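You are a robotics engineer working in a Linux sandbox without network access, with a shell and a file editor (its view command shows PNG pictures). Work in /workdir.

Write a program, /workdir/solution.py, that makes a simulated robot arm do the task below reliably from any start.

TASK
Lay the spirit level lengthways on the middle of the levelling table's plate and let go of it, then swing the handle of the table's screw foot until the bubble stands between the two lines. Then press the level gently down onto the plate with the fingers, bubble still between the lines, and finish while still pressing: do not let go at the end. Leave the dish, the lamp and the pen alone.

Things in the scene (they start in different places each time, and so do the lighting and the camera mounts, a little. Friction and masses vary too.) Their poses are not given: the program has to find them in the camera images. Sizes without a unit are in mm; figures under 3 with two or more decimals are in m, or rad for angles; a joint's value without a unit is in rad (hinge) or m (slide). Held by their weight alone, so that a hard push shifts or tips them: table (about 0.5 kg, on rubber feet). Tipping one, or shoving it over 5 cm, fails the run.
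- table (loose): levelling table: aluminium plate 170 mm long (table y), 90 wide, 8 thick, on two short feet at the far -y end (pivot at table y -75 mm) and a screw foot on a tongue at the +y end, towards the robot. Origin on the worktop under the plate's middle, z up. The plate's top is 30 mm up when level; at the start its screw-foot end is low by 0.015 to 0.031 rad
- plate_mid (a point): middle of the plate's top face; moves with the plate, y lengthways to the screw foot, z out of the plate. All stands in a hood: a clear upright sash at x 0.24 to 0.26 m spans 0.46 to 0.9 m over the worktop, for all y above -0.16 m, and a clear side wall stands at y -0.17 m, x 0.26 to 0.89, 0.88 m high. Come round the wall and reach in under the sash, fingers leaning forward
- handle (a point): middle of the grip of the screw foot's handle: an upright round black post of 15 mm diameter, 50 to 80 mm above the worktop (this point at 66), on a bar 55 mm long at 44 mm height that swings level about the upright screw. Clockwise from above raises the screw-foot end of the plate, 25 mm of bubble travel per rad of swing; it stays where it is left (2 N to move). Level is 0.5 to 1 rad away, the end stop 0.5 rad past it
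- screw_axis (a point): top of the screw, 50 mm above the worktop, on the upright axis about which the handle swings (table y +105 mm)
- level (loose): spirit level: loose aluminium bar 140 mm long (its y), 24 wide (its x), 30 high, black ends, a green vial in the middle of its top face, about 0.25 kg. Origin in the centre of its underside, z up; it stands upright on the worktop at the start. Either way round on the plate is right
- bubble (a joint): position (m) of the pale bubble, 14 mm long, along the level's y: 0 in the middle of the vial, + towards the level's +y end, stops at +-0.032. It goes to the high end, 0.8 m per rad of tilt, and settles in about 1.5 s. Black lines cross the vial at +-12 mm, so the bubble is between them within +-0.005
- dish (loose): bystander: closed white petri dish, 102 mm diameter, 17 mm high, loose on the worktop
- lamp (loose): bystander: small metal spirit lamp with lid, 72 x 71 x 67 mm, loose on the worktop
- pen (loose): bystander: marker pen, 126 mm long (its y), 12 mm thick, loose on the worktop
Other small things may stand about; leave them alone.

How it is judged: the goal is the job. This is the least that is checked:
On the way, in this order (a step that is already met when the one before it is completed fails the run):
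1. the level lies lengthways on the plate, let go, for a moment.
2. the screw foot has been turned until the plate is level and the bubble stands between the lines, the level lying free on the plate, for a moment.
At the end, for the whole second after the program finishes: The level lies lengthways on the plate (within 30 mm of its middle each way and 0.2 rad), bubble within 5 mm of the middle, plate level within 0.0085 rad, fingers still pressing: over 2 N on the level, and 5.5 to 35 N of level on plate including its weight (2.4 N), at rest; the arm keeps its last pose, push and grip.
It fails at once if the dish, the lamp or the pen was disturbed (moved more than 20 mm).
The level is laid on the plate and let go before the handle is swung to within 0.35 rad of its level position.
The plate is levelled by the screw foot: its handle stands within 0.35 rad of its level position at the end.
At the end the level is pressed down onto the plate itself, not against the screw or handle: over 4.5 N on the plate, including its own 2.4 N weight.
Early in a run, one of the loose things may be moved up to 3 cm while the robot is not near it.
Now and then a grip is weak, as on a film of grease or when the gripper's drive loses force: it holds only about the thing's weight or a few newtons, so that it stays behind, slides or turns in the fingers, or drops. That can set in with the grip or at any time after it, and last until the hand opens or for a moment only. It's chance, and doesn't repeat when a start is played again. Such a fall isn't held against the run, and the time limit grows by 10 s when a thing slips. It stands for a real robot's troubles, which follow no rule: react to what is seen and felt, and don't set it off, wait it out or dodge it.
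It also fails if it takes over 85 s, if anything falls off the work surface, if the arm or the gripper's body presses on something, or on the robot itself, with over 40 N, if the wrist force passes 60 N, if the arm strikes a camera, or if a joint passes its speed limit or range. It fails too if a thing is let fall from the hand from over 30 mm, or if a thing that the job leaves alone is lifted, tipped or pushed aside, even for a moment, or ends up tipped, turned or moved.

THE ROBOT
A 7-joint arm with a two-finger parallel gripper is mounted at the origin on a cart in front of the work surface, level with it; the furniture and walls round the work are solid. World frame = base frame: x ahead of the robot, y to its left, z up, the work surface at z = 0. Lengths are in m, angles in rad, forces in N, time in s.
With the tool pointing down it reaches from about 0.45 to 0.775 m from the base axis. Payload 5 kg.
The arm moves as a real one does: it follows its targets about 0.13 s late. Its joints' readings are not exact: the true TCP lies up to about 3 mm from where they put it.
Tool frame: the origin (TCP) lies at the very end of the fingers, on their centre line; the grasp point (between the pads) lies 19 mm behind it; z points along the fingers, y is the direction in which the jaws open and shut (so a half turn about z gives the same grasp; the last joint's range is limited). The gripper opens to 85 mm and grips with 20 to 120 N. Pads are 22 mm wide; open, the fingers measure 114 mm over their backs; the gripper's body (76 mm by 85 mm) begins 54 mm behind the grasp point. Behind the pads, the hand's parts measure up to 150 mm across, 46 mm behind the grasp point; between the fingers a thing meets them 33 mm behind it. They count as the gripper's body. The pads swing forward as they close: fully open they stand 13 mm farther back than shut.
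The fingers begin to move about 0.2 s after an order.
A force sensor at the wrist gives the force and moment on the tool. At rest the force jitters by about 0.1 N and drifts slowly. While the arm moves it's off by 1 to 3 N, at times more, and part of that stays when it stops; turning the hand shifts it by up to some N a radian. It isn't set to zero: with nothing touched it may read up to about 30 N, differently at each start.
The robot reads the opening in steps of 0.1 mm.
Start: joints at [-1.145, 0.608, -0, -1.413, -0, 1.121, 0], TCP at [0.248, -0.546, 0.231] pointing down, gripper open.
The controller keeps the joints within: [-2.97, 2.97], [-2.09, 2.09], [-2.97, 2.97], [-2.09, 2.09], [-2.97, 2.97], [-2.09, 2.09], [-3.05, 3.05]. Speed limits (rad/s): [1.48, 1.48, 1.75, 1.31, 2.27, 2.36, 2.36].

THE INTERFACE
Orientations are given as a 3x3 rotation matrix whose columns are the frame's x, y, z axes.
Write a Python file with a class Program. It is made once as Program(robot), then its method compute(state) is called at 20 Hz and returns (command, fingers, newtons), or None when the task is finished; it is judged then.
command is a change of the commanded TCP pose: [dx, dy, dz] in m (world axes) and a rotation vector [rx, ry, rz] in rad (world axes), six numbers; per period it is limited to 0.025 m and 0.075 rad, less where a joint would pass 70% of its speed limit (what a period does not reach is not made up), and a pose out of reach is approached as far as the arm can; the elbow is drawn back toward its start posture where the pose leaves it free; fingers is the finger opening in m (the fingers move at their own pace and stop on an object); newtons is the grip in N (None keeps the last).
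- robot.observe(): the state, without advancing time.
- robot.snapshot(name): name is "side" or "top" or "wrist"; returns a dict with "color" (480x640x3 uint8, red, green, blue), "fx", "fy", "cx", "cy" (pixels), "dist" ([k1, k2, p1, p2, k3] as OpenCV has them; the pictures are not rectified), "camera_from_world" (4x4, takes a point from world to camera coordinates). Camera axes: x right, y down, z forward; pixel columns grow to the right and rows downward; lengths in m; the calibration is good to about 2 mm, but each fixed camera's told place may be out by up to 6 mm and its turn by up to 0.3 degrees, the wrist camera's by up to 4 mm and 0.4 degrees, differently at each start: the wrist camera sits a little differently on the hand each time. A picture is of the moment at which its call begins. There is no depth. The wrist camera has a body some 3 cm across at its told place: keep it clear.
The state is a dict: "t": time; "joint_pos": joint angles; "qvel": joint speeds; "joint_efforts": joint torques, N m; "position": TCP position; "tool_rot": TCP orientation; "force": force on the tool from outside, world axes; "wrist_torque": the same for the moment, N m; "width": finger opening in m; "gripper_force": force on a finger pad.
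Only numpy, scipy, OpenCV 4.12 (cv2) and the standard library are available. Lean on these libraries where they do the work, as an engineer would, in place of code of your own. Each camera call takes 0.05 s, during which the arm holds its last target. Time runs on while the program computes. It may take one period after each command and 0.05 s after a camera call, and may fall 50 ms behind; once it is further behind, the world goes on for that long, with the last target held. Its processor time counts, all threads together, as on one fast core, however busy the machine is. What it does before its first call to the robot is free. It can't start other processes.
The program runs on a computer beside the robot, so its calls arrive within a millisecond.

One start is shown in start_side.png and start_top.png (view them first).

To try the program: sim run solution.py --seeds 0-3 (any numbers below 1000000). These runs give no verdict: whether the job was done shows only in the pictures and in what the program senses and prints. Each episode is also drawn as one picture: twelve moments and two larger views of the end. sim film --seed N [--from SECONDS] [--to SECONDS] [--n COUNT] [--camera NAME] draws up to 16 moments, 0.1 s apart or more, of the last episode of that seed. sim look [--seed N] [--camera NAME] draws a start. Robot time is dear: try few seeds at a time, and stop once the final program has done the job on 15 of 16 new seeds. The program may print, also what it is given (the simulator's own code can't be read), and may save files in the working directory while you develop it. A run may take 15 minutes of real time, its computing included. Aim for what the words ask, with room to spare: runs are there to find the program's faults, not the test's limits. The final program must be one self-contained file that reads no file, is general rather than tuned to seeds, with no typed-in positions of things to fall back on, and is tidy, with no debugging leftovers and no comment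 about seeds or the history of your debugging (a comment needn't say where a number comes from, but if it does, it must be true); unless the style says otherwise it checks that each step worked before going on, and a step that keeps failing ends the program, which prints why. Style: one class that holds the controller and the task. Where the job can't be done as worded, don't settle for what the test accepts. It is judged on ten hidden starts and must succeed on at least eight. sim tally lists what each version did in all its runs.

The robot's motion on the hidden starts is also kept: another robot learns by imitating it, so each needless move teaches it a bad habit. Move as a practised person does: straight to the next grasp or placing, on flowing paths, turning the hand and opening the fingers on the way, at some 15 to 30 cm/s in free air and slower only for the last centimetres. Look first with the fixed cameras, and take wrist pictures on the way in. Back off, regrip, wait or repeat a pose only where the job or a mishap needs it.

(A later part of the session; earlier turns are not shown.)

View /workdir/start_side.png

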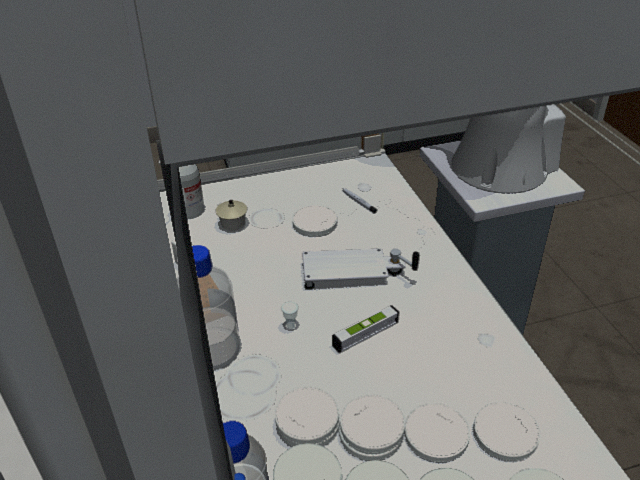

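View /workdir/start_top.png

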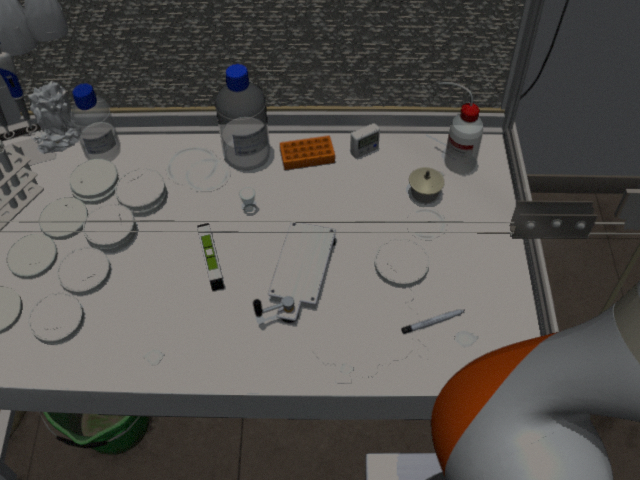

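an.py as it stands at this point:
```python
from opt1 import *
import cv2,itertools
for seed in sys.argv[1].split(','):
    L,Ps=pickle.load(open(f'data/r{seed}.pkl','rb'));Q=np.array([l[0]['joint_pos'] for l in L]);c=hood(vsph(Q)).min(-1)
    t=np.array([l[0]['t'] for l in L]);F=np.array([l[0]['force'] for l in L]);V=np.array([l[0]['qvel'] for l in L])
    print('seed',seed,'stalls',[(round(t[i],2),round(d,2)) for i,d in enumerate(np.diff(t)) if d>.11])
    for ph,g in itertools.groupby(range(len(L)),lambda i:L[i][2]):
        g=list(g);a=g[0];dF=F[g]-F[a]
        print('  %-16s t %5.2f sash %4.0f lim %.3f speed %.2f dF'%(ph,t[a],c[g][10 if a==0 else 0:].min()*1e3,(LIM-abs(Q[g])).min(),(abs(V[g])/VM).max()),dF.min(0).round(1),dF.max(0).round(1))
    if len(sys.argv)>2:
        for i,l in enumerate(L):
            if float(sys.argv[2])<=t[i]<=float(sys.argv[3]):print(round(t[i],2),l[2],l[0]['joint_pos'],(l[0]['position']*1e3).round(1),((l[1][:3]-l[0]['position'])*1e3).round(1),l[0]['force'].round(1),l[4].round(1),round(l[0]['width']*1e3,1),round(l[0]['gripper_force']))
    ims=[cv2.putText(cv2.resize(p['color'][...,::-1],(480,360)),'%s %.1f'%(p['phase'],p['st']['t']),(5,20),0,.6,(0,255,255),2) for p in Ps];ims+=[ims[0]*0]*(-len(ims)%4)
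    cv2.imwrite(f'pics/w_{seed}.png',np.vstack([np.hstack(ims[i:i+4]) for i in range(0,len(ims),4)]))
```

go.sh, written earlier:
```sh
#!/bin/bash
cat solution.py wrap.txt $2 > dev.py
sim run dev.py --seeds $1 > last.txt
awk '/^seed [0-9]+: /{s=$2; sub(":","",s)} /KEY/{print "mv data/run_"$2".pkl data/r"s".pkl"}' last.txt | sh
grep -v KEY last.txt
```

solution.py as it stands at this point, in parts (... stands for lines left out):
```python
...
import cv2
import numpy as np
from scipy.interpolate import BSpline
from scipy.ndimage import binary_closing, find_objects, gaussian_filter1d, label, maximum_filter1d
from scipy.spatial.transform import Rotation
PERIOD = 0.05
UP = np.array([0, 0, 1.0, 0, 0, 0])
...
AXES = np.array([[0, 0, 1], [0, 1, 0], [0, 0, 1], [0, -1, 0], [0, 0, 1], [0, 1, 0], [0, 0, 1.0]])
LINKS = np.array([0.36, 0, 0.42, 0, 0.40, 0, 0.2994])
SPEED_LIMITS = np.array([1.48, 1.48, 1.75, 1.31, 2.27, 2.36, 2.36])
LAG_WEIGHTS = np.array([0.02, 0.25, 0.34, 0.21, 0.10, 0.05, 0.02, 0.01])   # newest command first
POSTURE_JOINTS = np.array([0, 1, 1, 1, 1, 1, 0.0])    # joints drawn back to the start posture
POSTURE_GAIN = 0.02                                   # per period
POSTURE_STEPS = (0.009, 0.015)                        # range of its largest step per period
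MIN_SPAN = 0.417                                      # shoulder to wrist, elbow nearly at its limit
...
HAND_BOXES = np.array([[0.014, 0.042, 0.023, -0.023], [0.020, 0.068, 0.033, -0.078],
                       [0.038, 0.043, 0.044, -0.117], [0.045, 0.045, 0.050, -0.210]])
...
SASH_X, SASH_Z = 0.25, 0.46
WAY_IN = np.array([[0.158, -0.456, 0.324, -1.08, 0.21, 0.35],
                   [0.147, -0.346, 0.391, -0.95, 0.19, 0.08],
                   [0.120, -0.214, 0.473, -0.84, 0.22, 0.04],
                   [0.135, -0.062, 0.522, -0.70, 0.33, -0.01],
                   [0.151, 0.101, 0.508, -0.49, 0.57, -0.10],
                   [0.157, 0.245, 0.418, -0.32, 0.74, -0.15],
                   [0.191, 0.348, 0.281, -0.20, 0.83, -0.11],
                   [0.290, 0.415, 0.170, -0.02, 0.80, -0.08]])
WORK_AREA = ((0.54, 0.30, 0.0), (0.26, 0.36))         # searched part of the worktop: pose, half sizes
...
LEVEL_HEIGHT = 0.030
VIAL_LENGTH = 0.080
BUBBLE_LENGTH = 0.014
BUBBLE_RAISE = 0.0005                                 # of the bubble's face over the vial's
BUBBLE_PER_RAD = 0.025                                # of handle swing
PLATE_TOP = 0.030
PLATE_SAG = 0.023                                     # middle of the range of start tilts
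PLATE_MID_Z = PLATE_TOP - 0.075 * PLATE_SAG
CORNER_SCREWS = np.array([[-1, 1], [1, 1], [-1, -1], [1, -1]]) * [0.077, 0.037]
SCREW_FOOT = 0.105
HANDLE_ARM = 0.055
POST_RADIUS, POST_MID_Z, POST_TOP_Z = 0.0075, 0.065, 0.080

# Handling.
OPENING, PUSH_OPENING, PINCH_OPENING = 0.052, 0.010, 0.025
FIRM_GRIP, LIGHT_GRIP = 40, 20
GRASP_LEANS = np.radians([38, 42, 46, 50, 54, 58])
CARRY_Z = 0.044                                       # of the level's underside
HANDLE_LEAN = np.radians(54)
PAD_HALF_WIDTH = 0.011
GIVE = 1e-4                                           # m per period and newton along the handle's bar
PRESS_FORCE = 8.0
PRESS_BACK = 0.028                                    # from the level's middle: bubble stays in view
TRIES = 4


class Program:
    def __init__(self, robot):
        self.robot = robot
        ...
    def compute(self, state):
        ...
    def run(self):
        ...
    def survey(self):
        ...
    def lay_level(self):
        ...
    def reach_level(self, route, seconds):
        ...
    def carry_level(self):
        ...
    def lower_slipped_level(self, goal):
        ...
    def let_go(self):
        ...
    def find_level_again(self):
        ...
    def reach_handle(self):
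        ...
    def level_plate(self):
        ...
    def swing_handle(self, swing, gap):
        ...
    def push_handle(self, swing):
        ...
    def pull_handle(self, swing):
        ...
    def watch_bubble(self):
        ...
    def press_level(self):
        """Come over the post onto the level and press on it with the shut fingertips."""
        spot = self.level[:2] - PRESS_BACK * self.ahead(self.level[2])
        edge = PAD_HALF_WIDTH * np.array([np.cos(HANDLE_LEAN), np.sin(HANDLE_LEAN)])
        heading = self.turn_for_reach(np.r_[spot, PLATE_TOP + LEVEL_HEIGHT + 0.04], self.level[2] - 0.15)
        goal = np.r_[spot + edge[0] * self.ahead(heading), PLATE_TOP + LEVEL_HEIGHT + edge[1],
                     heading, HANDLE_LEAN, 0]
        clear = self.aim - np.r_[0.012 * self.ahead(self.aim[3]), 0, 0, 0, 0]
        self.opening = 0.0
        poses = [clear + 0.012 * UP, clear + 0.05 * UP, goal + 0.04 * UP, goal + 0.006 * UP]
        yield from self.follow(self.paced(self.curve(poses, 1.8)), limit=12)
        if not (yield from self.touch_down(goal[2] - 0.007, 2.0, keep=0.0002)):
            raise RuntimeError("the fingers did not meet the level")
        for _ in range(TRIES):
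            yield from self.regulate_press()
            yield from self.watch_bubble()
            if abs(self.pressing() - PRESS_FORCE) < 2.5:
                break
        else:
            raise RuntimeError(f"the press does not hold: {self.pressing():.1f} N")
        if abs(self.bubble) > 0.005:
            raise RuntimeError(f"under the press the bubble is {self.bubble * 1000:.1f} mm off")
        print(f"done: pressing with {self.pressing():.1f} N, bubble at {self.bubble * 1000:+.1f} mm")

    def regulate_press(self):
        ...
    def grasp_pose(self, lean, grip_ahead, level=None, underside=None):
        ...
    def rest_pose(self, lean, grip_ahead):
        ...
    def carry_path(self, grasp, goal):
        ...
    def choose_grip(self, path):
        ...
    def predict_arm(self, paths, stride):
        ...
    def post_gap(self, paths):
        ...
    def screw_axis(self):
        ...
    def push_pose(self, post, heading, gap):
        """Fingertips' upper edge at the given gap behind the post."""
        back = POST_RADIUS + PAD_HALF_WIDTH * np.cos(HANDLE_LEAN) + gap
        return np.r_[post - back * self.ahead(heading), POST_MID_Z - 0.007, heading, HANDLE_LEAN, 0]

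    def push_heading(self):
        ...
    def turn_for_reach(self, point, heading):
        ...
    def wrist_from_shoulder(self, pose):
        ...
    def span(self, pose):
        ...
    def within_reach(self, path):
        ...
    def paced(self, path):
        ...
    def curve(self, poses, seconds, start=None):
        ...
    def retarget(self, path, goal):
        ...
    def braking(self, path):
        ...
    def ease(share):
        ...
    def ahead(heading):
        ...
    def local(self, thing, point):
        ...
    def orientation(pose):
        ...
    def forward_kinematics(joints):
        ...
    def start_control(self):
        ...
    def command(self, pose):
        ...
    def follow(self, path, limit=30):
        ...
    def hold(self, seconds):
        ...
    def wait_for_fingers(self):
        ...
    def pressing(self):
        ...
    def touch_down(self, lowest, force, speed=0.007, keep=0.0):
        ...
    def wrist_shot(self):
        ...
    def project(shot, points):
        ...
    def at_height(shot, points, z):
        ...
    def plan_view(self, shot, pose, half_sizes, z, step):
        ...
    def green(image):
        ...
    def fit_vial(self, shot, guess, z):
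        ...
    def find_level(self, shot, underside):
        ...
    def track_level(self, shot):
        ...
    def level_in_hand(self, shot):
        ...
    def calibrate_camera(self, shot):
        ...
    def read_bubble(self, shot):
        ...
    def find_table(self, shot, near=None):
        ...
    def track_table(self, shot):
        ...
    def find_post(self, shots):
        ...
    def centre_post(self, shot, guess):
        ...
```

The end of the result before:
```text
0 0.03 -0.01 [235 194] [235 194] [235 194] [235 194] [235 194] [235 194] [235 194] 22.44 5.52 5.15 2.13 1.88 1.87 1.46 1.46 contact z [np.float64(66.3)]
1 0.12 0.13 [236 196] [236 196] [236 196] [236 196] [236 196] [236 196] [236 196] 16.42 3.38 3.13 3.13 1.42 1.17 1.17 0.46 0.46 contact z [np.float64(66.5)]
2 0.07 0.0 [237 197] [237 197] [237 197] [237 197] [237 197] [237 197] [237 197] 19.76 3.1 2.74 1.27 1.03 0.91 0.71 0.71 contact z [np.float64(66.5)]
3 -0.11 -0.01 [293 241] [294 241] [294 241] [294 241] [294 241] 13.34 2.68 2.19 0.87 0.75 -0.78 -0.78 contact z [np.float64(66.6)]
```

```bash
cd /workdir; python3 - <<'E'
s=open('solution.py').read()
def rep(a,b):
    global s
    assert s.count(a)==1,a
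    s=s.replace(a,b)
rep("PAD_HALF_WIDTH = 0.011\n","""# At that lean: how far the fingertips' upper edge is ahead of the TCP, their lower edge behind and below.
UPPER_EDGE_AHEAD, LOWER_EDGE_BEHIND, LOWER_EDGE_BELOW = 0.0032, 0.0097, 0.0066
""")
rep('''        edge = PAD_HALF_WIDTH * np.array([np.cos(HANDLE_LEAN), np.sin(HANDLE_LEAN)])
''','')
rep("goal = np.r_[spot + edge[0] * self.ahead(heading), PLATE_TOP + LEVEL_HEIGHT + edge[1],\n","goal = np.r_[spot + LOWER_EDGE_BEHIND * self.ahead(heading), PLATE_TOP + LEVEL_HEIGHT + LOWER_EDGE_BELOW,\n")
rep("POST_RADIUS + PAD_HALF_WIDTH * np.cos(HANDLE_LEAN) + gap","POST_RADIUS + UPPER_EDGE_AHEAD + gap")
rep("POST_MID_Z - 0.007, heading","POST_MID_Z - 0.008, heading")
rep("goal + 0.006 * UP]","goal + 0.004 * UP]")
rep("goal[2] - 0.007, 2.0","goal[2] - 0.005, 2.0")
rep("PRESS_BACK = 0.028","PRESS_BACK = 0.032")
open('solution.py','w').write(s)
E
./go.sh 0,1,4,5; python3 an.py 0,1,4,5 | grep -E "seed|push|touch|press"; python3 an.py 0 14.6 17.4 | tail -57 | cut -c1-18,60-
```

```text
seed 0: ran (32.27 s, 0.07 s of it while the program computed)
  peaks (forces smoothed over 0.04 s; joint_speed as a share of its limit): {'wrist_N': 21.06, 'joint_speed': 0.46}
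  printed:
    0.00 survey [0.5256 0.4474 0.1889] [ 0.5133  0.2569 -0.266 ] [0.3864 0.3332]
    0.00 grip 46 0.01
    5.97 table [ 0.5078  0.2535 -0.2574] post [0.3854 0.3316] level [0.5268 0.457  0.2004]
    5.97 grip 46 0.01
    8.78 cam shift -0.0017
    the level slipped in the fingers
    9.68 in hand [(234, 194), (247, 208)]
    11.53 no table
    11.53 table [ 0.5074  0.2551 -0.2574] post [0.3987 0.3364] level [0.5287 0.4569 0.2029]
    11.53 grip 46 0.01
    13.68 cam shift -0.0017
    17.07 in hand [(234, 193), (234, 193), (234, 193), (234, 193), (234, 193), (234, 193), (234, 193)]
    18.93 table [ 0.5086  0.2543 -0.2565] post [0.3867 0.332 ] level [0.5287 0.4569 0.2029]
    18.93 bubble 22.09 [ 0.5072  0.2559 -0.2624] rel [-0.0018  0.0012] -0.006
    22.57 bubble 13.20 [ 0.5321  0.2434 -0.3307] rel [ 0.0255 -0.0045] -0.074
    22.82 bubble 14.05 [ 0.5322  0.2433 -0.334 ] rel [ 0.0256 -0.0047] -0.078
    23.07 bubble 14.42 [ 0.5323  0.2432 -0.3327] rel [ 0.0257 -0.0047] -0.076
    25.18 bubble 9.96 [ 0.5494  0.2264 -0.3147] rel [ 0.0465 -0.0166] -0.058
    25.43 bubble 10.94 [ 0.5493  0.2264 -0.3147] rel [ 0.0465 -0.0166] -0.058
    25.68 bubble 11.92 [ 0.5495  0.2264 -0.3093] rel [ 0.0466 -0.0166] -0.053
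    25.93 bubble 12.17 [ 0.5495  0.2264 -0.3099] rel [ 0.0466 -0.0166] -0.053
    27.88 bubble 11.06 [ 0.5616  0.209  -0.2401] rel [ 0.0628 -0.0303] 0.016
    28.12 bubble 11.55 [ 0.5615  0.209  -0.2435] rel [ 0.0626 -0.0303] 0.013
    28.38 bubble 12.13 [ 0.5616  0.2091 -0.2422] rel [ 0.0627 -0.0302] 0.014
    28.62 bubble 12.25 [ 0.5616  0.209  -0.2432] rel [ 0.0627 -0.0303] 0.013
    30.57 bubble 12.00 [ 0.5652  0.1968 -0.1278] rel [ 0.0693 -0.0413] 0.129
    30.82 bubble 12.16 [ 0.5651  0.1968 -0.1254] rel [ 0.0692 -0.0412] 0.131
    stopped at 30.8 s: the bubble stays 12.2 mm off the middle
    30.82 no table
    30.82 final side table None first [ 0.5108  0.2625 -0.2636] level [ 0.5675  0.2047 -0.146 ]
seed 1: ran (23.82 s, 0.07 s of it while the program computed)
  peaks (forces smoothed over 0.04 s; joint_speed as a share of its limit): {'wrist_N': 9.02, 'joint_speed': 0.46}
  printed:
    0.00 survey [0.4811 0.4553 0.1896] [0.4975 0.2889 0.0342] [0.3731 0.3368]
    0.00 grip 46 0.01
    5.97 table [0.4991 0.2899 0.0382] post [0.3709 0.3365] level [0.4708 0.4365 0.2001]
    5.97 grip 46 0.01
    8.78 cam shift 0.0023
    12.07 in hand [(235, 195), (235, 195), (235, 195), (235, 195), (235, 195), (234, 195), (234, 195)]
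    14.53 table [0.4991 0.2877 0.0429] post [0.3712 0.3337] level [0.4718 0.437  0.1975]
    14.53 bubble 16.41 [0.4991 0.2876 0.0341] rel [ 0.0001 -0.0001] -0.009
    17.77 bubble 0.90 [0.5018 0.2872 0.0448] rel [ 0.0027 -0.0007] 0.002
    18.02 bubble 0.41 [0.5015 0.2871 0.0426] rel [ 0.0024 -0.0008] -0.0
    18.27 bubble 0.41 [0.5014 0.2871 0.0429] rel [ 0.0023 -0.0008] 0.0
    22.12 no level
    22.12 bubble -0.04 [0.5014 0.2871 0.0429] rel [ 0.0023 -0.0008] 0.0
    22.38 no level
    22.38 bubble -0.04 [0.5014 0.2871 0.0429] rel [ 0.0023 -0.0008] 0.0
    done: pressing with 8.2 N, bubble at -0.0 mm
    22.38 final side table [0.4993 0.2833 0.0548] first [0.4992 0.2846 0.0303] level [ 0.5036  0.2843 -0.001 ]
seed 4: ran (23.47 s, 0.07 s of it while the program computed)
  peaks (forces smoothed over 0.04 s; joint_speed as a share of its limit): {'wrist_N': 9.05, 'joint_speed': 0.46}
  printed:
    0.00 survey [0.4773 0.4511 0.3038] [ 0.5322  0.2653 -0.2473] [0.4173 0.3444]
    0.00 grip 46 0.01
    5.97 table [ 0.5362  0.2656 -0.2394] post [0.4171 0.3432] level [0.4698 0.4664 0.3103]
    5.97 grip 46 0.01
    8.77 cam shift -0.0005
    12.07 in hand [(234, 195), (234, 195), (234, 195), (234, 195), (234, 195), (234, 195), (234, 195)]
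    13.92 table [ 0.5373  0.2652 -0.2391] post [0.4195 0.3425] level [0.472  0.4685 0.3121]
    13.92 bubble 19.94 [ 0.5359  0.2664 -0.243 ] rel [-0.0017  0.0009] -0.004
    17.42 bubble -1.59 [ 0.5399  0.2647 -0.2297] rel [0.0026 0.0001] 0.009
    17.67 bubble -2.09 [ 0.5397  0.2647 -0.2376] rel [0.0025 0.0001] 0.002
    17.92 bubble -2.09 [ 0.5399  0.2648 -0.2327] rel [0.0026 0.0003] 0.006
    21.77 no level
    21.77 bubble -2.05 [ 0.5399  0.2648 -0.2327] rel [0.0026 0.0003] 0.006
    22.02 no level
    22.02 bubble -2.05 [ 0.5399  0.2648 -0.2327] rel [0.0026 0.0003] 0.006
    done: pressing with 8.4 N, bubble at -2.0 mm
    22.02 final side table [ 0.5375  0.266  -0.2309] first [ 0.5382  0.267  -0.2403] level None
seed 5: ran (22.87 s, 0.07 s of it while the program computed)
  peaks (forces smoothed over 0.04 s; joint_speed as a share of its limit): {'wrist_N': 9.52, 'joint_speed': 0.47}
  printed:
    0.00 survey [0.4794 0.4349 0.0154] [ 0.523   0.2787 -0.1789] [0.4159 0.3522]
    0.00 grip 38 0.022
    5.97 table [ 0.5289  0.277  -0.178 ] post [0.4183 0.3515] level [0.5022 0.4198 0.0132]
    5.97 grip 42 0.022
    8.77 cam shift -0.0015
    11.97 in hand [(261, 214), (261, 214), (261, 214), (261, 214), (261, 214), (261, 214), (261, 214)]
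    13.87 table [ 0.5279  0.278  -0.1764] post [0.4193 0.3523] level [0.5023 0.4211 0.0172]
    13.87 bubble 12.91 [ 0.5298  0.2762 -0.1967] rel [ 0.0022 -0.0014] -0.02
    16.87 bubble -1.46 [ 0.5331  0.2744 -0.1871] rel [ 0.0057 -0.0026] -0.011
    17.12 bubble -2.19 [ 0.5332  0.2744 -0.1875] rel [ 0.0058 -0.0026] -0.011
    17.37 bubble -2.19 [ 0.5331  0.2744 -0.1866] rel [ 0.0058 -0.0026] -0.01
    21.17 no level
    21.17 bubble -3.05 [ 0.5331  0.2744 -0.1866] rel [ 0.0058 -0.0026] -0.01
    21.42 no level
    21.42 bubble -3.05 [ 0.5331  0.2744 -0.1866] rel [ 0.0058 -0.0026] -0.01
    done: pressing with 7.9 N, bubble at -3.0 mm
    21.42 final side table [ 0.5254  0.277  -0.1447] first [ 0.5243  0.2794 -0.1753] level [ 0.5274  0.276  -0.1892]
seed 0 drawn, picture: /workdir/pics/film_30_0.png
seed 1 drawn, picture: /workdir/pics/film_30_1.png
seed 4 drawn, picture: /workdir/pics/film_30_4.png
seed 5 drawn, picture: /workdir/pics/film_30_5.png
4 run
seed 0 stalls [(np.float64(0.0), np.float64(0.22))]
  touch_down       t  9.47 sash  120 lim 0.393 speed 0.04 dF [-2.6 -0.7  0. ] [ 0.   0.2 15.6]
  touch_down       t 16.38 sash  101 lim 0.102 speed 0.02 dF [-0.4  0.   0. ] [0.5 0.7 4.1]
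  push_handle      t 19.62 sash  132 lim 0.082 speed 0.10 dF [-3.8 -0.7 -0.2] [0.3 2.1 1.5]
  push_handle      t 23.07 sash  114 lim 0.118 speed 0.09 dF [-0.6 -1.9 -1.1] [0.7 0.8 0.1]
  push_handle      t 25.93 sash  102 lim 0.068 speed 0.08 dF [-0.5 -0.3 -0.5] [0.9 0.4 0. ]
  push_handle      t 28.62 sash   95 lim 0.002 speed 0.06 dF [-0.8 -0.7 -0.3] [1.2 0.5 0.6]
seed 1 stalls [(np.float64(0.0), np.float64(0.22))]
  touch_down       t 11.47 sash  121 lim 0.016 speed 0.02 dF [-1.5  0.   0. ] [0.  0.4 8.5]
  push_handle      t 15.22 sash  134 lim 0.104 speed 0.10 dF [-4.2 -0.2  0. ] [0.2 2.5 1.6]
  press_level      t 18.27 sash   67 lim 0.058 speed 0.34 dF [-0.1 -1.8 -0.9] [3.8 0.3 0.7]
  touch_down       t 20.12 sash   73 lim 0.065 speed 0.06 dF [-1.5 -0.4  0. ] [0.4 0.2 6. ]
  regulate_press   t 20.88 sash   75 lim 0.071 speed 0.05 dF [ 0.  0. -4.] [2.1 0.3 0. ]
seed 4 stalls [(np.float64(0.0), np.float64(0.22))]
  touch_down       t 11.47 sash   95 lim 0.173 speed 0.02 dF [-0.9  0.  -0.1] [0.2 0.4 3.8]
  push_handle      t 14.62 sash  129 lim 0.094 speed 0.09 dF [-3.9 -0.8 -0.5] [0.1 4.4 1.3]
  press_level      t 17.92 sash   53 lim 0.121 speed 0.27 dF [ 0.  -1.4 -1.5] [3.2 0.2 0.3]
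  touch_down       t 19.77 sash   68 lim 0.186 speed 0.07 dF [-1.5 -0.2  0. ] [0.4 0.2 6.1]
  regulate_press   t 20.47 sash   70 lim 0.192 speed 0.04 dF [ 0.  -0.5 -4.3] [2.1 0.  0. ]
seed 5 stalls [(np.float64(0.0), np.float64(0.22))]
  touch_down       t 11.47 sash   56 lim 0.189 speed 0.02 dF [-0.2 -0.3 -0.2] [0.3 0.1 3.2]
  push_handle      t 14.57 sash  123 lim 0.169 speed 0.09 dF [-3.4 -0.2  0. ] [0.  3.  1.7]
  press_level      t 17.37 sash   49 lim 0.145 speed 0.29 dF [ 0.  -1.2 -1.9] [3.7 0.1 0.1]
  touch_down       t 19.22 sash   63 lim 0.163 speed 0.05 dF [-2.  -0.1  0. ] [0.  0.5 7. ]
  regulate_press   t 19.92 sash   66 lim 0.169 speed 0.04 dF [ 0.  -0.2 -4.5] [2.1 0.3 0. ]
  push_handle     F [-0.6 -1.9 -1.1] [0.7 0.8 0.1]
  watch_bubble    F [-0.4  0.  -0.1] [0.1 0.5 0.3]
  push_handle     F [-0.5 -0.3 -0.5] [0.9 0.4 0. ]
  watch_bubble    F [ 0.  0. -0.] [0.8 0.3 0.5]
  push_handle     F [-0.8 -0.7 -0.3] [1.2 0.5 0.6]
  watch_bubble    dF [-0.  -0.4 -0. ] [0.4 0.  0.3]
14.68 carry_level  ] [542.6 439.3  55.2] [  1.7 -11.7   4.5] [ -2.7   2.2 -16. ] [ -2.7   2.2 -16. ] 23.2 44
14.72 carry_level 9] [543.  436.8  56.3] [  1.7 -14.5   4.3] [ -2.9   2.5 -16.2] [ -2.9   2.5 -16.2] 23.2 44
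14.78 carry_level 9] [543.4 433.3  57.5] [  1.5 -16.9   3.8] [ -2.5   2.6 -15.6] [ -2.6   2.6 -15.9] 23.2 44
14.82 carry_level 9] [543.9 429.   58.6] [  1.  -19.1   3.1] [ -3.1   2.9 -15.9] [ -2.9   2.9 -15.9] 23.2 44
14.88 carry_level 8] [544.2 424.   59.5] [  0.5 -21.2   2.5] [ -2.5   2.2 -16.5] [ -2.6   2.6 -16.2] 23.2 44
14.92 carry_level 7] [544.5 418.4  60.3] [ -0.2 -23.2   1.9] [ -2.4   2.2 -16.4] [ -2.4   2.3 -16.4] 23.2 44
14.98 carry_level 7] [544.6 412.3  60.8] [ -1.1 -25.3   1.4] [ -2.7   3.1 -16.1] [ -2.7   2.6 -16.1] 23.2 44
15.02 carry_level 6] [544.5 405.5  61.2] [ -2.  -27.5   1. ] [ -2.7   2.5 -16.4] [ -2.7   2.5 -16.4] 23.2 44
15.12 carry_level 4] [543.8 392.6  61.6] [ -2.6 -23.9   0.5] [ -2.6   2.6 -16.2] [ -2.6   2.6 -16.2] 23.2 44
15.18 carry_level 3] [543.3 387.1  61.6] [ -3.7 -28.2   0.2] [ -2.1   4.2 -15.9] [ -2.3   2.9 -15.9] 23.2 44
15.22 carry_level 2] [542.5 380.1  61.6] [ -4.6 -31.2  -0.1] [ -1.9   3.9 -16.1] [ -2.    3.2 -16.1] 23.2 44
15.28 carry_level  ] [541.4 371.7  61.5] [ -5.4 -32.9  -0.3] [ -1.8   3.2 -16.4] [ -1.8   3.2 -16.4] 23.2 44
15.32 carry_level 9] [540.  362.6  61.3] [ -6.  -33.9  -0.6] [ -2.6   3.3 -16.7] [ -2.1   3.3 -16.7] 23.2 44
15.38 carry_level 7] [538.4 353.   61. ] [ -6.4 -34.1  -0.9] [ -1.4   2.5 -15.9] [ -1.8   3.  -16.4] 23.2 44
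15.42 carry_level 5] [536.6 343.2  60.7] [ -6.7 -33.7  -1.2] [ -1.1   3.  -15.8] [ -1.5   3.  -16.1] 23.2 44
15.48 carry_level 4] [534.7 333.3  60.3] [ -6.8 -32.9  -1.5] [ -1.7   2.8 -16.1] [ -1.7   2.8 -16.1] 23.2 44
15.58 carry_level  ] [531.3 316.6  59.3] [ -5.2 -24.5  -1.4] [ -1.9   2.  -15.9] [ -1.9   2.5 -15.9] 23.2 44
15.62 carry_level 9] [530.  310.3  58.9] [ -5.6 -25.9  -1.9] [ -0.4   4.1 -16. ] [ -1.6   2.8 -16. ] 23.2 44
15.68 carry_level 8] [528.4 303.2  58.3] [ -5.6 -25.5  -2.3] [ -0.5   3.4 -16.2] [ -1.3   3.1 -16.2] 23.2 44
15.72 carry_level 6] [526.8 295.5  57.6] [ -5.3 -23.6  -2.7] [ -0.8   3.1 -15.9] [ -1.    3.1 -15.9] 23.2 44
15.78 carry_level 5] [525.1 288.1  56.8] [ -4.7 -21.   -3. ] [ -1.1   3.2 -16.3] [ -1.1   3.2 -16.2] 23.2 44
15.82 carry_level 3] [523.6 281.3  55.8] [ -4.1 -18.1  -3.2] [ -1.2   2.9 -16.1] [ -1.2   2.9 -16.1] 23.2 44
15.88 carry_level 2] [522.2 275.3  54.8] [ -3.4 -15.2  -3.3] [ -1.    2.8 -16.3] [ -1.    2.8 -16.3] 23.2 44
15.92 carry_level 1] [521.  270.1  53.7] [ -2.8 -12.5  -3.4] [ -0.8   3.  -16.9] [ -0.8   3.  -16.6] 23.2 44
16.02 carry_level  ] [519.3 262.9  51.8] [-1.5 -7.1 -2.6] [ -1.    2.6 -16.2] [ -1.    2.7 -16.3] 23.2 44
16.08 carry_level 9] [518.8 260.7  51. ] [-1.3 -6.2 -2.8] [ -0.8   3.3 -15.9] [ -0.8   3.  -16. ] 23.2 44
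16.12 carry_level 9] [518.3 258.7  50.1] [-1.  -5.1 -2.8] [ -0.8   3.3 -16.4] [ -0.8   3.3 -16.3] 23.2 44
16.18 carry_level 9] [517.9 256.9  49.1] [-0.7 -3.8 -2.6] [ -1.    3.2 -16.2] [ -1.    3.2 -16.2] 23.2 44
16.23 carry_level 9] [517.6 255.4  48.2] [-0.4 -2.6 -2.2] [ -0.8   3.2 -16.4] [ -0.8   3.2 -16.4] 23.2 44
16.27 carry_level 8] [517.3 254.3  47.3] [-0.2 -1.6 -1.6] [ -0.9   3.1 -16.3] [ -0.9   3.1 -16.3] 23.2 44
16.32 carry_level 8] [517.1 253.6  46.5] [-0.  -0.9 -1. ] [ -1.    3.3 -16.3] [ -1.    3.3 -16.3] 23.2 44
16.38 touch_down [] [517.  253.1  45.9] [ 0.1 -0.4 -0.7] [ -1.2   3.1 -16.5] [ -1.2   3.1 -16.5] 23.2 44
16.48 touch_down [] [516.9 252.7  45.2] [ 0.2 -0.  -0.4] [ -0.9   3.6 -16.3] [ -1.1   3.3 -16.5] 23.2 44
16.52 touch_down [] [516.9 252.6  45. ] [ 0.2  0.  -0.6] [ -0.8   3.7 -16.1] [ -1.    3.4 -16.4] 23.2 44
16.58 touch_down [] [516.9 252.6  44.7] [ 0.2  0.1 -0.6] [ -0.9   3.6 -16.3] [ -1.    3.4 -16.3] 23.2 44
16.62 touch_down [] [516.9 252.6  44.4] [ 0.2  0.1 -0.7] [ -0.8   3.6 -16.4] [ -0.9   3.5 -16.3] 23.2 44
16.68 touch_down [] [516.9 252.6  44.1] [ 0.2  0.1 -0.7] [ -0.9   3.7 -16.1] [ -0.9   3.5 -16.3] 23.2 44
16.73 touch_down [] [516.9 252.6  43.8] [ 0.2  0.1 -0.7] [ -0.8   3.8 -16.4] [ -0.9   3.6 -16.3] 23.2 44
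16.77 touch_down [] [516.9 252.6  43.4] [ 0.2  0.1 -0.7] [ -0.9   3.6 -16.3] [ -0.9   3.6 -16.3] 23.2 44
16.82 touch_down [] [516.9 252.6  43.1] [ 0.2  0.1 -0.7] [ -0.7   3.6 -16.2] [ -0.8   3.6 -16.3] 23.2 44
16.88 touch_down [] [516.9 252.6  42.7] [ 0.2  0.1 -0.7] [ -0.7   3.6 -16.3] [ -0.8   3.6 -16.3] 23.2 44
16.92 touch_down [] [516.9 252.6  42.4] [ 0.2  0.1 -0.7] [ -0.7   3.4 -16.3] [ -0.8   3.5 -16.3] 23.2 44
16.98 touch_down [] [516.9 252.6  42. ] [ 0.2  0.1 -0.7] [ -1.2   3.5 -14.7] [ -0.8   3.5 -16.3] 23.2 44
17.02 touch_down [] [517.  252.6  41.8] [0.1 0.1 0. ] [ -1.6   3.5 -12.4] [ -0.8   3.5 -16.3] 23.2 44
17.08 let_go [-1.417.2 252.5  41.7] [-0.1  0.1  0.1] [-2.3  4.  -8.3] [ -0.8   3.5 -16.3] 23.2 45
17.12 let_go [-1.417.2 252.5  41.7] [-0.1  0.1  0.1] [-2.1  3.7 -8.6] [ -0.8   3.5 -16.3] 23.2 45
17.18 let_go [-1.417.2 252.5  41.7] [-0.1  0.1  0.1] [-1.4  3.5 -9.8] [ -0.8   3.5 -16.3] 23.2 44
17.23 let_go [-1.417.2 252.5  41.7] [-0.1  0.2  0.1] [ -0.6   3.3 -10.6] [ -0.8   3.5 -16.3] 23.2 44
17.27 let_go [-1.417.2 252.5  41.7] [-0.1  0.2  0.1] [ -0.3   3.5 -11. ] [ -0.8   3.5 -16.3] 23.2 44
17.32 let_go [-1.417.1 252.5  41.6] [0.  0.1 0.3] [ -1.2   3.6 -14.1] [ -0.8   3.5 -16.3] 29.2 0
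17.38 let_go [-1.417.  252.5  41.5] [0.1 0.1 0.3] [ -0.9   3.4 -13.8] [ -0.8   3.5 -16.3] 36.5 0
```

```bash
cd /workdir; cat > f.py <<'E'
import pickle,numpy as np,sys
np.set_printoptions(precision=1,suppress=True,linewidth=200)
for seed in sys.argv[1].split(','):
    L,Ps=pickle.load(open(f'data/r{seed}.pkl','rb'));i0=[i for i,l in enumerate(L) if l[2]==sys.argv[2]][0];F0=np.mean([l[0]['force'] for l in L[i0:i0+4]],0);print('seed',seed)
    for l in L[i0:i0+int(sys.argv[3]):int(sys.argv[4])]:print(round(l[0]['t'],2),l[2],l[0]['position']*1e3,l[0]['force']-F0,round(l[0]['width']*1e3,1),round(l[0]['gripper_force'],1))
E
python3 f.py 0,1,4 push_handle 60 2; python3 f.py 0 carry_level 45 1
```

View /workdir/pics/w_0.png

```text
seed 0
19.62 push_handle [365.3 337.9  61.7] [ 0.2  0.2 -0.3] 10.0 0.0
19.73 push_handle [365.  337.9  58. ] [-0.1 -0.1  0.3] 10.0 0.0
19.82 push_handle [365.8 337.6  57. ] [-0.2 -0.1  0.4] 10.0 0.0
19.93 push_handle [367.9 337.1  56.7] [ 0.1 -0.2  0.8] 10.0 0.0
20.02 push_handle [370.8 336.3  56.7] [ 0.2 -0.1  0.6] 10.0 0.0
20.12 push_handle [374.1 335.4  56.7] [ 0.2 -0.3  0.7] 10.0 0.0
20.23 push_handle [377.1 334.9  56.7] [ 0.1 -0.1  0.6] 10.0 0.0
20.32 push_handle [379.5 334.9  56.6] [-3.3  0.9  0.7] 10.0 1.5
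20.43 push_handle [381.4 335.5  56.6] [-3.2  0.7  0.9] 10.0 1.5
20.52 push_handle [383.6 336.3  56.6] [-3.1  0.5  1.2] 10.0 1.4
20.62 push_handle [386.1 337.2  56.6] [-3.1  0.9  0.5] 10.0 1.4
20.73 push_handle [389.  338.   56.6] [-3.4  1.2  0.7] 10.0 1.4
20.82 push_handle [392.1 338.8  56.6] [-3.5  1.1  1.2] 10.0 1.4
20.93 push_handle [395.6 339.3  56.6] [-3.5  1.3  0.6] 10.0 1.4
21.02 push_handle [399.1 339.6  56.5] [-3.3  1.8  0.9] 10.0 1.4
21.12 push_handle [402.7 339.6  56.6] [-2.9  1.7  0.7] 10.0 1.4
21.23 push_handle [406.3 339.4  56.6] [-2.4  1.5  1. ] 10.0 1.4
21.32 push_handle [409.7 339.1  56.6] [-2.9  1.8  0.9] 10.0 1.4
21.43 push_handle [412.9 338.5  56.6] [-2.6  2.3  0.8] 10.0 1.4
21.52 push_handle [415.9 337.8  56.6] [-3.   2.3  0.7] 10.0 1.4
21.62 push_handle [418.5 337.1  56.6] [-2.6  2.   0.7] 10.0 1.4
21.73 push_handle [420.6 336.3  56.6] [-2.6  2.1  1. ] 10.0 1.4
21.82 push_handle [422.3 335.7  56.6] [-2.3  2.1  0.7] 10.0 1.4
21.93 push_handle [423.5 335.3  56.6] [-2.5  2.1  1. ] 10.0 1.4
22.02 watch_bubble [424.1 335.1  56.6] [-2.6  2.2  0.8] 10.0 1.4
22.12 watch_bubble [424.3 335.1  56.6] [-2.8  2.2  0.9] 10.0 1.4
22.23 watch_bubble [424.4 335.1  56.6] [-2.8  2.4  0.7] 10.0 1.4
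22.32 watch_bubble [424.4 335.1  56.6] [-2.8  2.3  0.8] 10.0 1.4
22.43 watch_bubble [424.4 335.1  56.6] [-2.6  2.3  1. ] 10.0 1.4
22.52 watch_bubble [424.4 335.1  56.6] [-2.8  2.2  0.8] 10.0 1.4
seed 1
15.22 push_handle [349.9 340.7  61.9] [ 0.1 -0.  -0.3] 10.0 0.0
15.32 push_handle [349.7 340.5  58.3] [ 0.1 -0.1  0.1] 10.0 0.0
15.43 push_handle [350.6 340.3  57.3] [ 0.  -0.1  0.9] 10.0 0.0
15.53 push_handle [352.6 339.6  57.1] [-0.2  0.2  0.8] 10.0 0.0
15.62 push_handle [355.5 338.7  57. ] [-0.1 -0.1  0.5] 10.0 0.0
15.72 push_handle [358.7 337.9  57. ] [ 0.1 -0.1  0.6] 10.0 0.0
15.82 push_handle [361.8 337.3  57. ] [0.3 0.1 0.5] 10.0 0.0
15.93 push_handle [364.2 337.5  56.9] [-3.8  1.4  1. ] 10.0 1.6
16.02 push_handle [366.2 338.3  56.9] [-4.2  1.5  1.2] 10.0 1.6
16.12 push_handle [368.4 339.4  56.9] [-3.9  1.1  0.8] 10.0 1.5
16.23 push_handle [371.  340.6  56.9] [-3.8  1.4  1. ] 10.0 1.5
16.32 push_handle [373.8 341.7  56.9] [-3.3  1.6  1.1] 10.0 1.5
16.43 push_handle [376.9 342.7  56.9] [-3.2  1.5  1. ] 10.0 1.5
16.52 push_handle [380.2 343.5  57. ] [-3.4  2.   0.6] 10.0 1.5
16.62 push_handle [383.4 344.1  56.9] [-3.1  2.3  0.9] 10.0 1.5
16.73 push_handle [386.5 344.5  56.9] [-3.   2.5  0.8] 10.0 1.5
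16.82 push_handle [389.4 344.7  56.9] [-2.8  2.3  0.5] 10.0 1.5
16.93 push_handle [391.9 344.9  56.9] [-2.4  2.   0.8] 10.0 1.4
17.02 push_handle [394.  345.   56.9] [-2.5  1.7  0.9] 10.0 1.4
17.12 push_handle [395.5 344.9  57. ] [-2.4  1.6  0.8] 10.0 1.4
17.23 watch_bubble [396.3 344.9  57. ] [-2.4  1.   0.6] 10.0 1.3
17.32 watch_bubble [396.5 345.   56.9] [-2.5  0.4  0.8] 10.0 1.3
17.43 watch_bubble [396.6 345.   56.9] [-2.4  0.2  0.8] 10.0 1.3
17.52 watch_bubble [396.6 345.   56.9] [-2.3  0.2  1.1] 10.0 1.3
17.62 watch_bubble [396.6 345.   56.9] [-2.6  0.4  1.1] 10.0 1.3
17.73 watch_bubble [396.6 345.   56.9] [-2.5  0.5  1. ] 10.0 1.3
17.88 watch_bubble [396.6 345.   56.9] [-2.5  0.2  1. ] 10.0 1.3
17.98 watch_bubble [396.6 345.   56.9] [-2.5  0.3  1.1] 10.0 1.3
18.12 watch_bubble [396.6 345.   56.9] [-2.4  0.3  1.1] 10.0 1.3
18.23 watch_bubble [396.6 345.   56.9] [-2.5  0.3  1.1] 10.0 1.3
seed 4
14.62 push_handle [397.5 347.1  62. ] [ 0.  -0.   0.2] 10.0 0.0
14.72 push_handle [397.4 347.   58.4] [-0.   0.2 -0.1] 10.0 0.0
14.82 push_handle [398.3 346.9  57.3] [-0.3 -0.1  0.3] 10.0 0.0
14.92 push_handle [400.4 346.4  57.1] [ 0.1 -0.1  0.4] 10.0 0.0
15.02 push_handle [403.4 345.8  57. ] [-0.1 -0.3  0.4] 10.0 0.0
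15.12 push_handle [406.7 345.2  57. ] [-3.   0.5  0.6] 10.0 1.3
15.22 push_handle [409.8 345.1  57. ] [-3.4  3.4  0.6] 10.0 2.5
15.32 push_handle [412.2 345.5  57. ] [-3.   3.4  1.1] 10.0 2.4
15.42 push_handle [414.2 346.3  57. ] [-3.1  1.4  1.5] 10.0 1.8
15.52 push_handle [416.4 347.1  56.9] [-3.1 -0.4  1. ] 10.0 1.5
15.62 push_handle [419.  347.7  56.9] [-3.  -0.5  1. ] 10.0 1.3
15.72 push_handle [422.  348.1  56.9] [-3.2  0.1  1.2] 10.0 1.3
15.82 push_handle [425.2 348.3  56.9] [-3.4  1.3  0.9] 10.0 1.1
15.92 push_handle [428.7 348.3  56.9] [-2.9  1.3  0.7] 10.0 1.2
16.02 push_handle [432.2 348.2  56.9] [-3.1  1.1  0.7] 10.0 1.2
16.12 push_handle [435.6 347.9  56.9] [-2.5  1.7  0.6] 10.0 1.2
16.22 push_handle [439.  347.4  56.9] [-2.8  1.8  0.5] 10.0 1.2
16.32 push_handle [442.1 346.7  56.9] [-2.5  1.5  0.6] 10.0 1.2
16.42 push_handle [444.9 345.9  57. ] [-2.6  1.9  0.7] 10.0 1.2
16.52 push_handle [447.4 345.1  56.9] [-2.4  1.6  0.4] 10.0 1.2
16.62 push_handle [449.4 344.3  57. ] [-2.   1.3  0.2] 10.0 1.3
16.72 push_handle [450.9 343.7  56.9] [-2.4  1.3  0.7] 10.0 1.3
16.82 watch_bubble [451.8 343.3  57. ] [-2.5  1.1  1. ] 10.0 1.3
16.92 watch_bubble [452.2 343.2  57. ] [-2.4  0.9  0.8] 10.0 1.3
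17.02 watch_bubble [452.3 343.1  57. ] [-2.6  1.   0.8] 10.0 1.3
17.12 watch_bubble [452.3 343.1  57. ] [-2.8  0.9  1. ] 10.0 1.3
17.22 watch_bubble [452.3 343.1  57. ] [-2.6  1.   1. ] 10.0 1.3
17.32 watch_bubble [452.3 343.1  57. ] [-2.7  1.   1.1] 10.0 1.3
17.42 watch_bubble [452.3 343.1  57. ] [-2.5  0.8  1. ] 10.0 1.3
17.57 watch_bubble [452.3 343.1  57. ] [-2.7  0.9  1. ] 10.0 1.3
seed 0
8.28 carry_level [538.5 458.4  16.1] [ 0.1  0.2 -0.2] 52.0 0.0
8.32 carry_level [538.6 458.4  15.1] [-0.  -0.3  0.1] 52.0 0.0
8.38 carry_level [538.7 458.3  14.5] [-0.   0.  -0.1] 52.0 0.0
8.43 carry_level [538.7 458.4  14.2] [-0.   0.1  0.2] 52.0 0.0
8.47 carry_level [538.7 458.4  14.1] [-0.1  0.1  0.5] 52.0 0.0
8.53 carry_level [538.7 458.4  14.1] [-0.1  0.2  0.2] 46.1 0.0
8.57 carry_level [538.7 458.4  14. ] [-0.   0.1  0.3] 38.7 0.0
8.62 carry_level [538.7 458.4  14. ] [0.1 0.1 0.2] 31.2 0.0
8.68 carry_level [538.7 458.5  14.1] [-2.  -7.2  2.4] 23.8 8.8
8.72 carry_level [538.8 458.5  14.2] [-0.3  0.3  3.4] 23.2 43.2
8.78 carry_level [538.8 458.5  14.2] [-0.1  0.3  2.9] 23.2 43.2
8.88 carry_level [538.8 458.5  14.2] [0.4 0.5 1.8] 23.2 43.1
8.93 carry_level [538.8 458.5  14.2] [ 0.1  0.1 -1.3] 23.5 30.2
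8.97 carry_level [538.7 458.4  14.6] [ 0.1  0.  -0.9] 23.8 9.2
9.03 carry_level [538.7 458.4  15.6] [-0.1  0.3 -0.7] 23.8 7.6
9.07 carry_level [538.7 458.3  17.3] [-0.1  0.3 -0.7] 23.8 7.0
9.12 carry_level [538.7 458.1  19.5] [ 0.   0.6 -0.4] 23.8 6.3
9.18 carry_level [538.8 457.8  22.2] [-0.1  0.6 -0.5] 23.8 5.5
9.22 carry_level [538.9 457.4  25.4] [-0.3  0.5 -0.8] 23.8 4.5
9.32 carry_level [539.3 456.3  31.3] [0.4 0.4 0.6] 23.5 6.8
9.38 carry_level [539.3 456.2  32.7] [0.4 0.2 0.2] 23.2 7.1
9.43 carry_level [539.2 456.4  33.4] [ 0.2 -0.3 -0. ] 23.1 7.1
9.47 touch_down [539.1 456.9  33.6] [ 0.2 -0.2 -0.2] 23.0 7.1
9.53 touch_down [538.9 457.6  33.8] [ 0.1  0.1 -0.1] 21.1 19.6
9.57 touch_down [538.9 458.   33.5] [-0.8 -0.7  5.2] 20.9 20.6
9.62 touch_down [539.1 458.2  33.1] [-2.4 -0.9 15.4] 20.9 23.7
9.68 let_go [539.5 458.4  32.8] [-4.1 -1.3 24.6] 21.1 26.9
9.72 let_go [539.6 458.3  33. ] [-1.2 -1.7 16.2] 21.1 25.9
9.78 let_go [539.4 458.3  33.3] [ 1.8 -0.4  9.8] 20.9 23.4
9.82 let_go [539.2 458.4  33.3] [ 1.8 -0.2  8.4] 20.9 22.7
9.88 let_go [539.2 458.4  33.3] [1.6 0.  8.1] 20.9 22.5
9.93 let_go [538.9 458.5  33.1] [-0.2  0.1 -0.5] 26.9 0.0
9.97 let_go [538.7 458.4  32.7] [-0.3  0.   0.2] 34.2 0.0
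10.03 let_go [538.7 458.5  32.7] [-0.2  0.   0.1] 41.7 0.0
10.07 find_level_again [538.7 458.4  32.7] [-0.3 -0.1  0.5] 49.1 0.0
10.18 find_level_again [538.7 458.5  32.7] [ 0.  -0.1  0.2] 52.0 0.0
10.22 find_level_again [538.6 458.4  32.8] [-0.2  0.1 -0. ] 52.0 0.0
10.28 find_level_again [538.6 458.4  33.5] [-0.2 -0.2 -0.3] 52.0 0.0
10.32 find_level_again [538.6 458.4  34.8] [ 0.1  0.2 -0.4] 52.0 0.0
10.38 find_level_again [538.4 458.4  37. ] [ 0.1  0.  -0.6] 52.0 0.0
10.43 find_level_again [538.3 458.4  40. ] [ 0.4  0.2 -0.3] 52.0 0.0
10.47 find_level_again [538.1 458.3  43.6] [ 0.4  0.2 -0.1] 52.0 0.0
10.53 find_level_again [537.7 458.3  47.9] [0.1 0.  0. ] 52.0 0.0
10.57 find_level_again [537.2 458.2  52.6] [ 0.1 -0.   0.2] 52.0 0.0
10.62 find_level_again [536.6 458.1  57.7] [ 0.6 -0.1  0.1] 52.0 0.0
```

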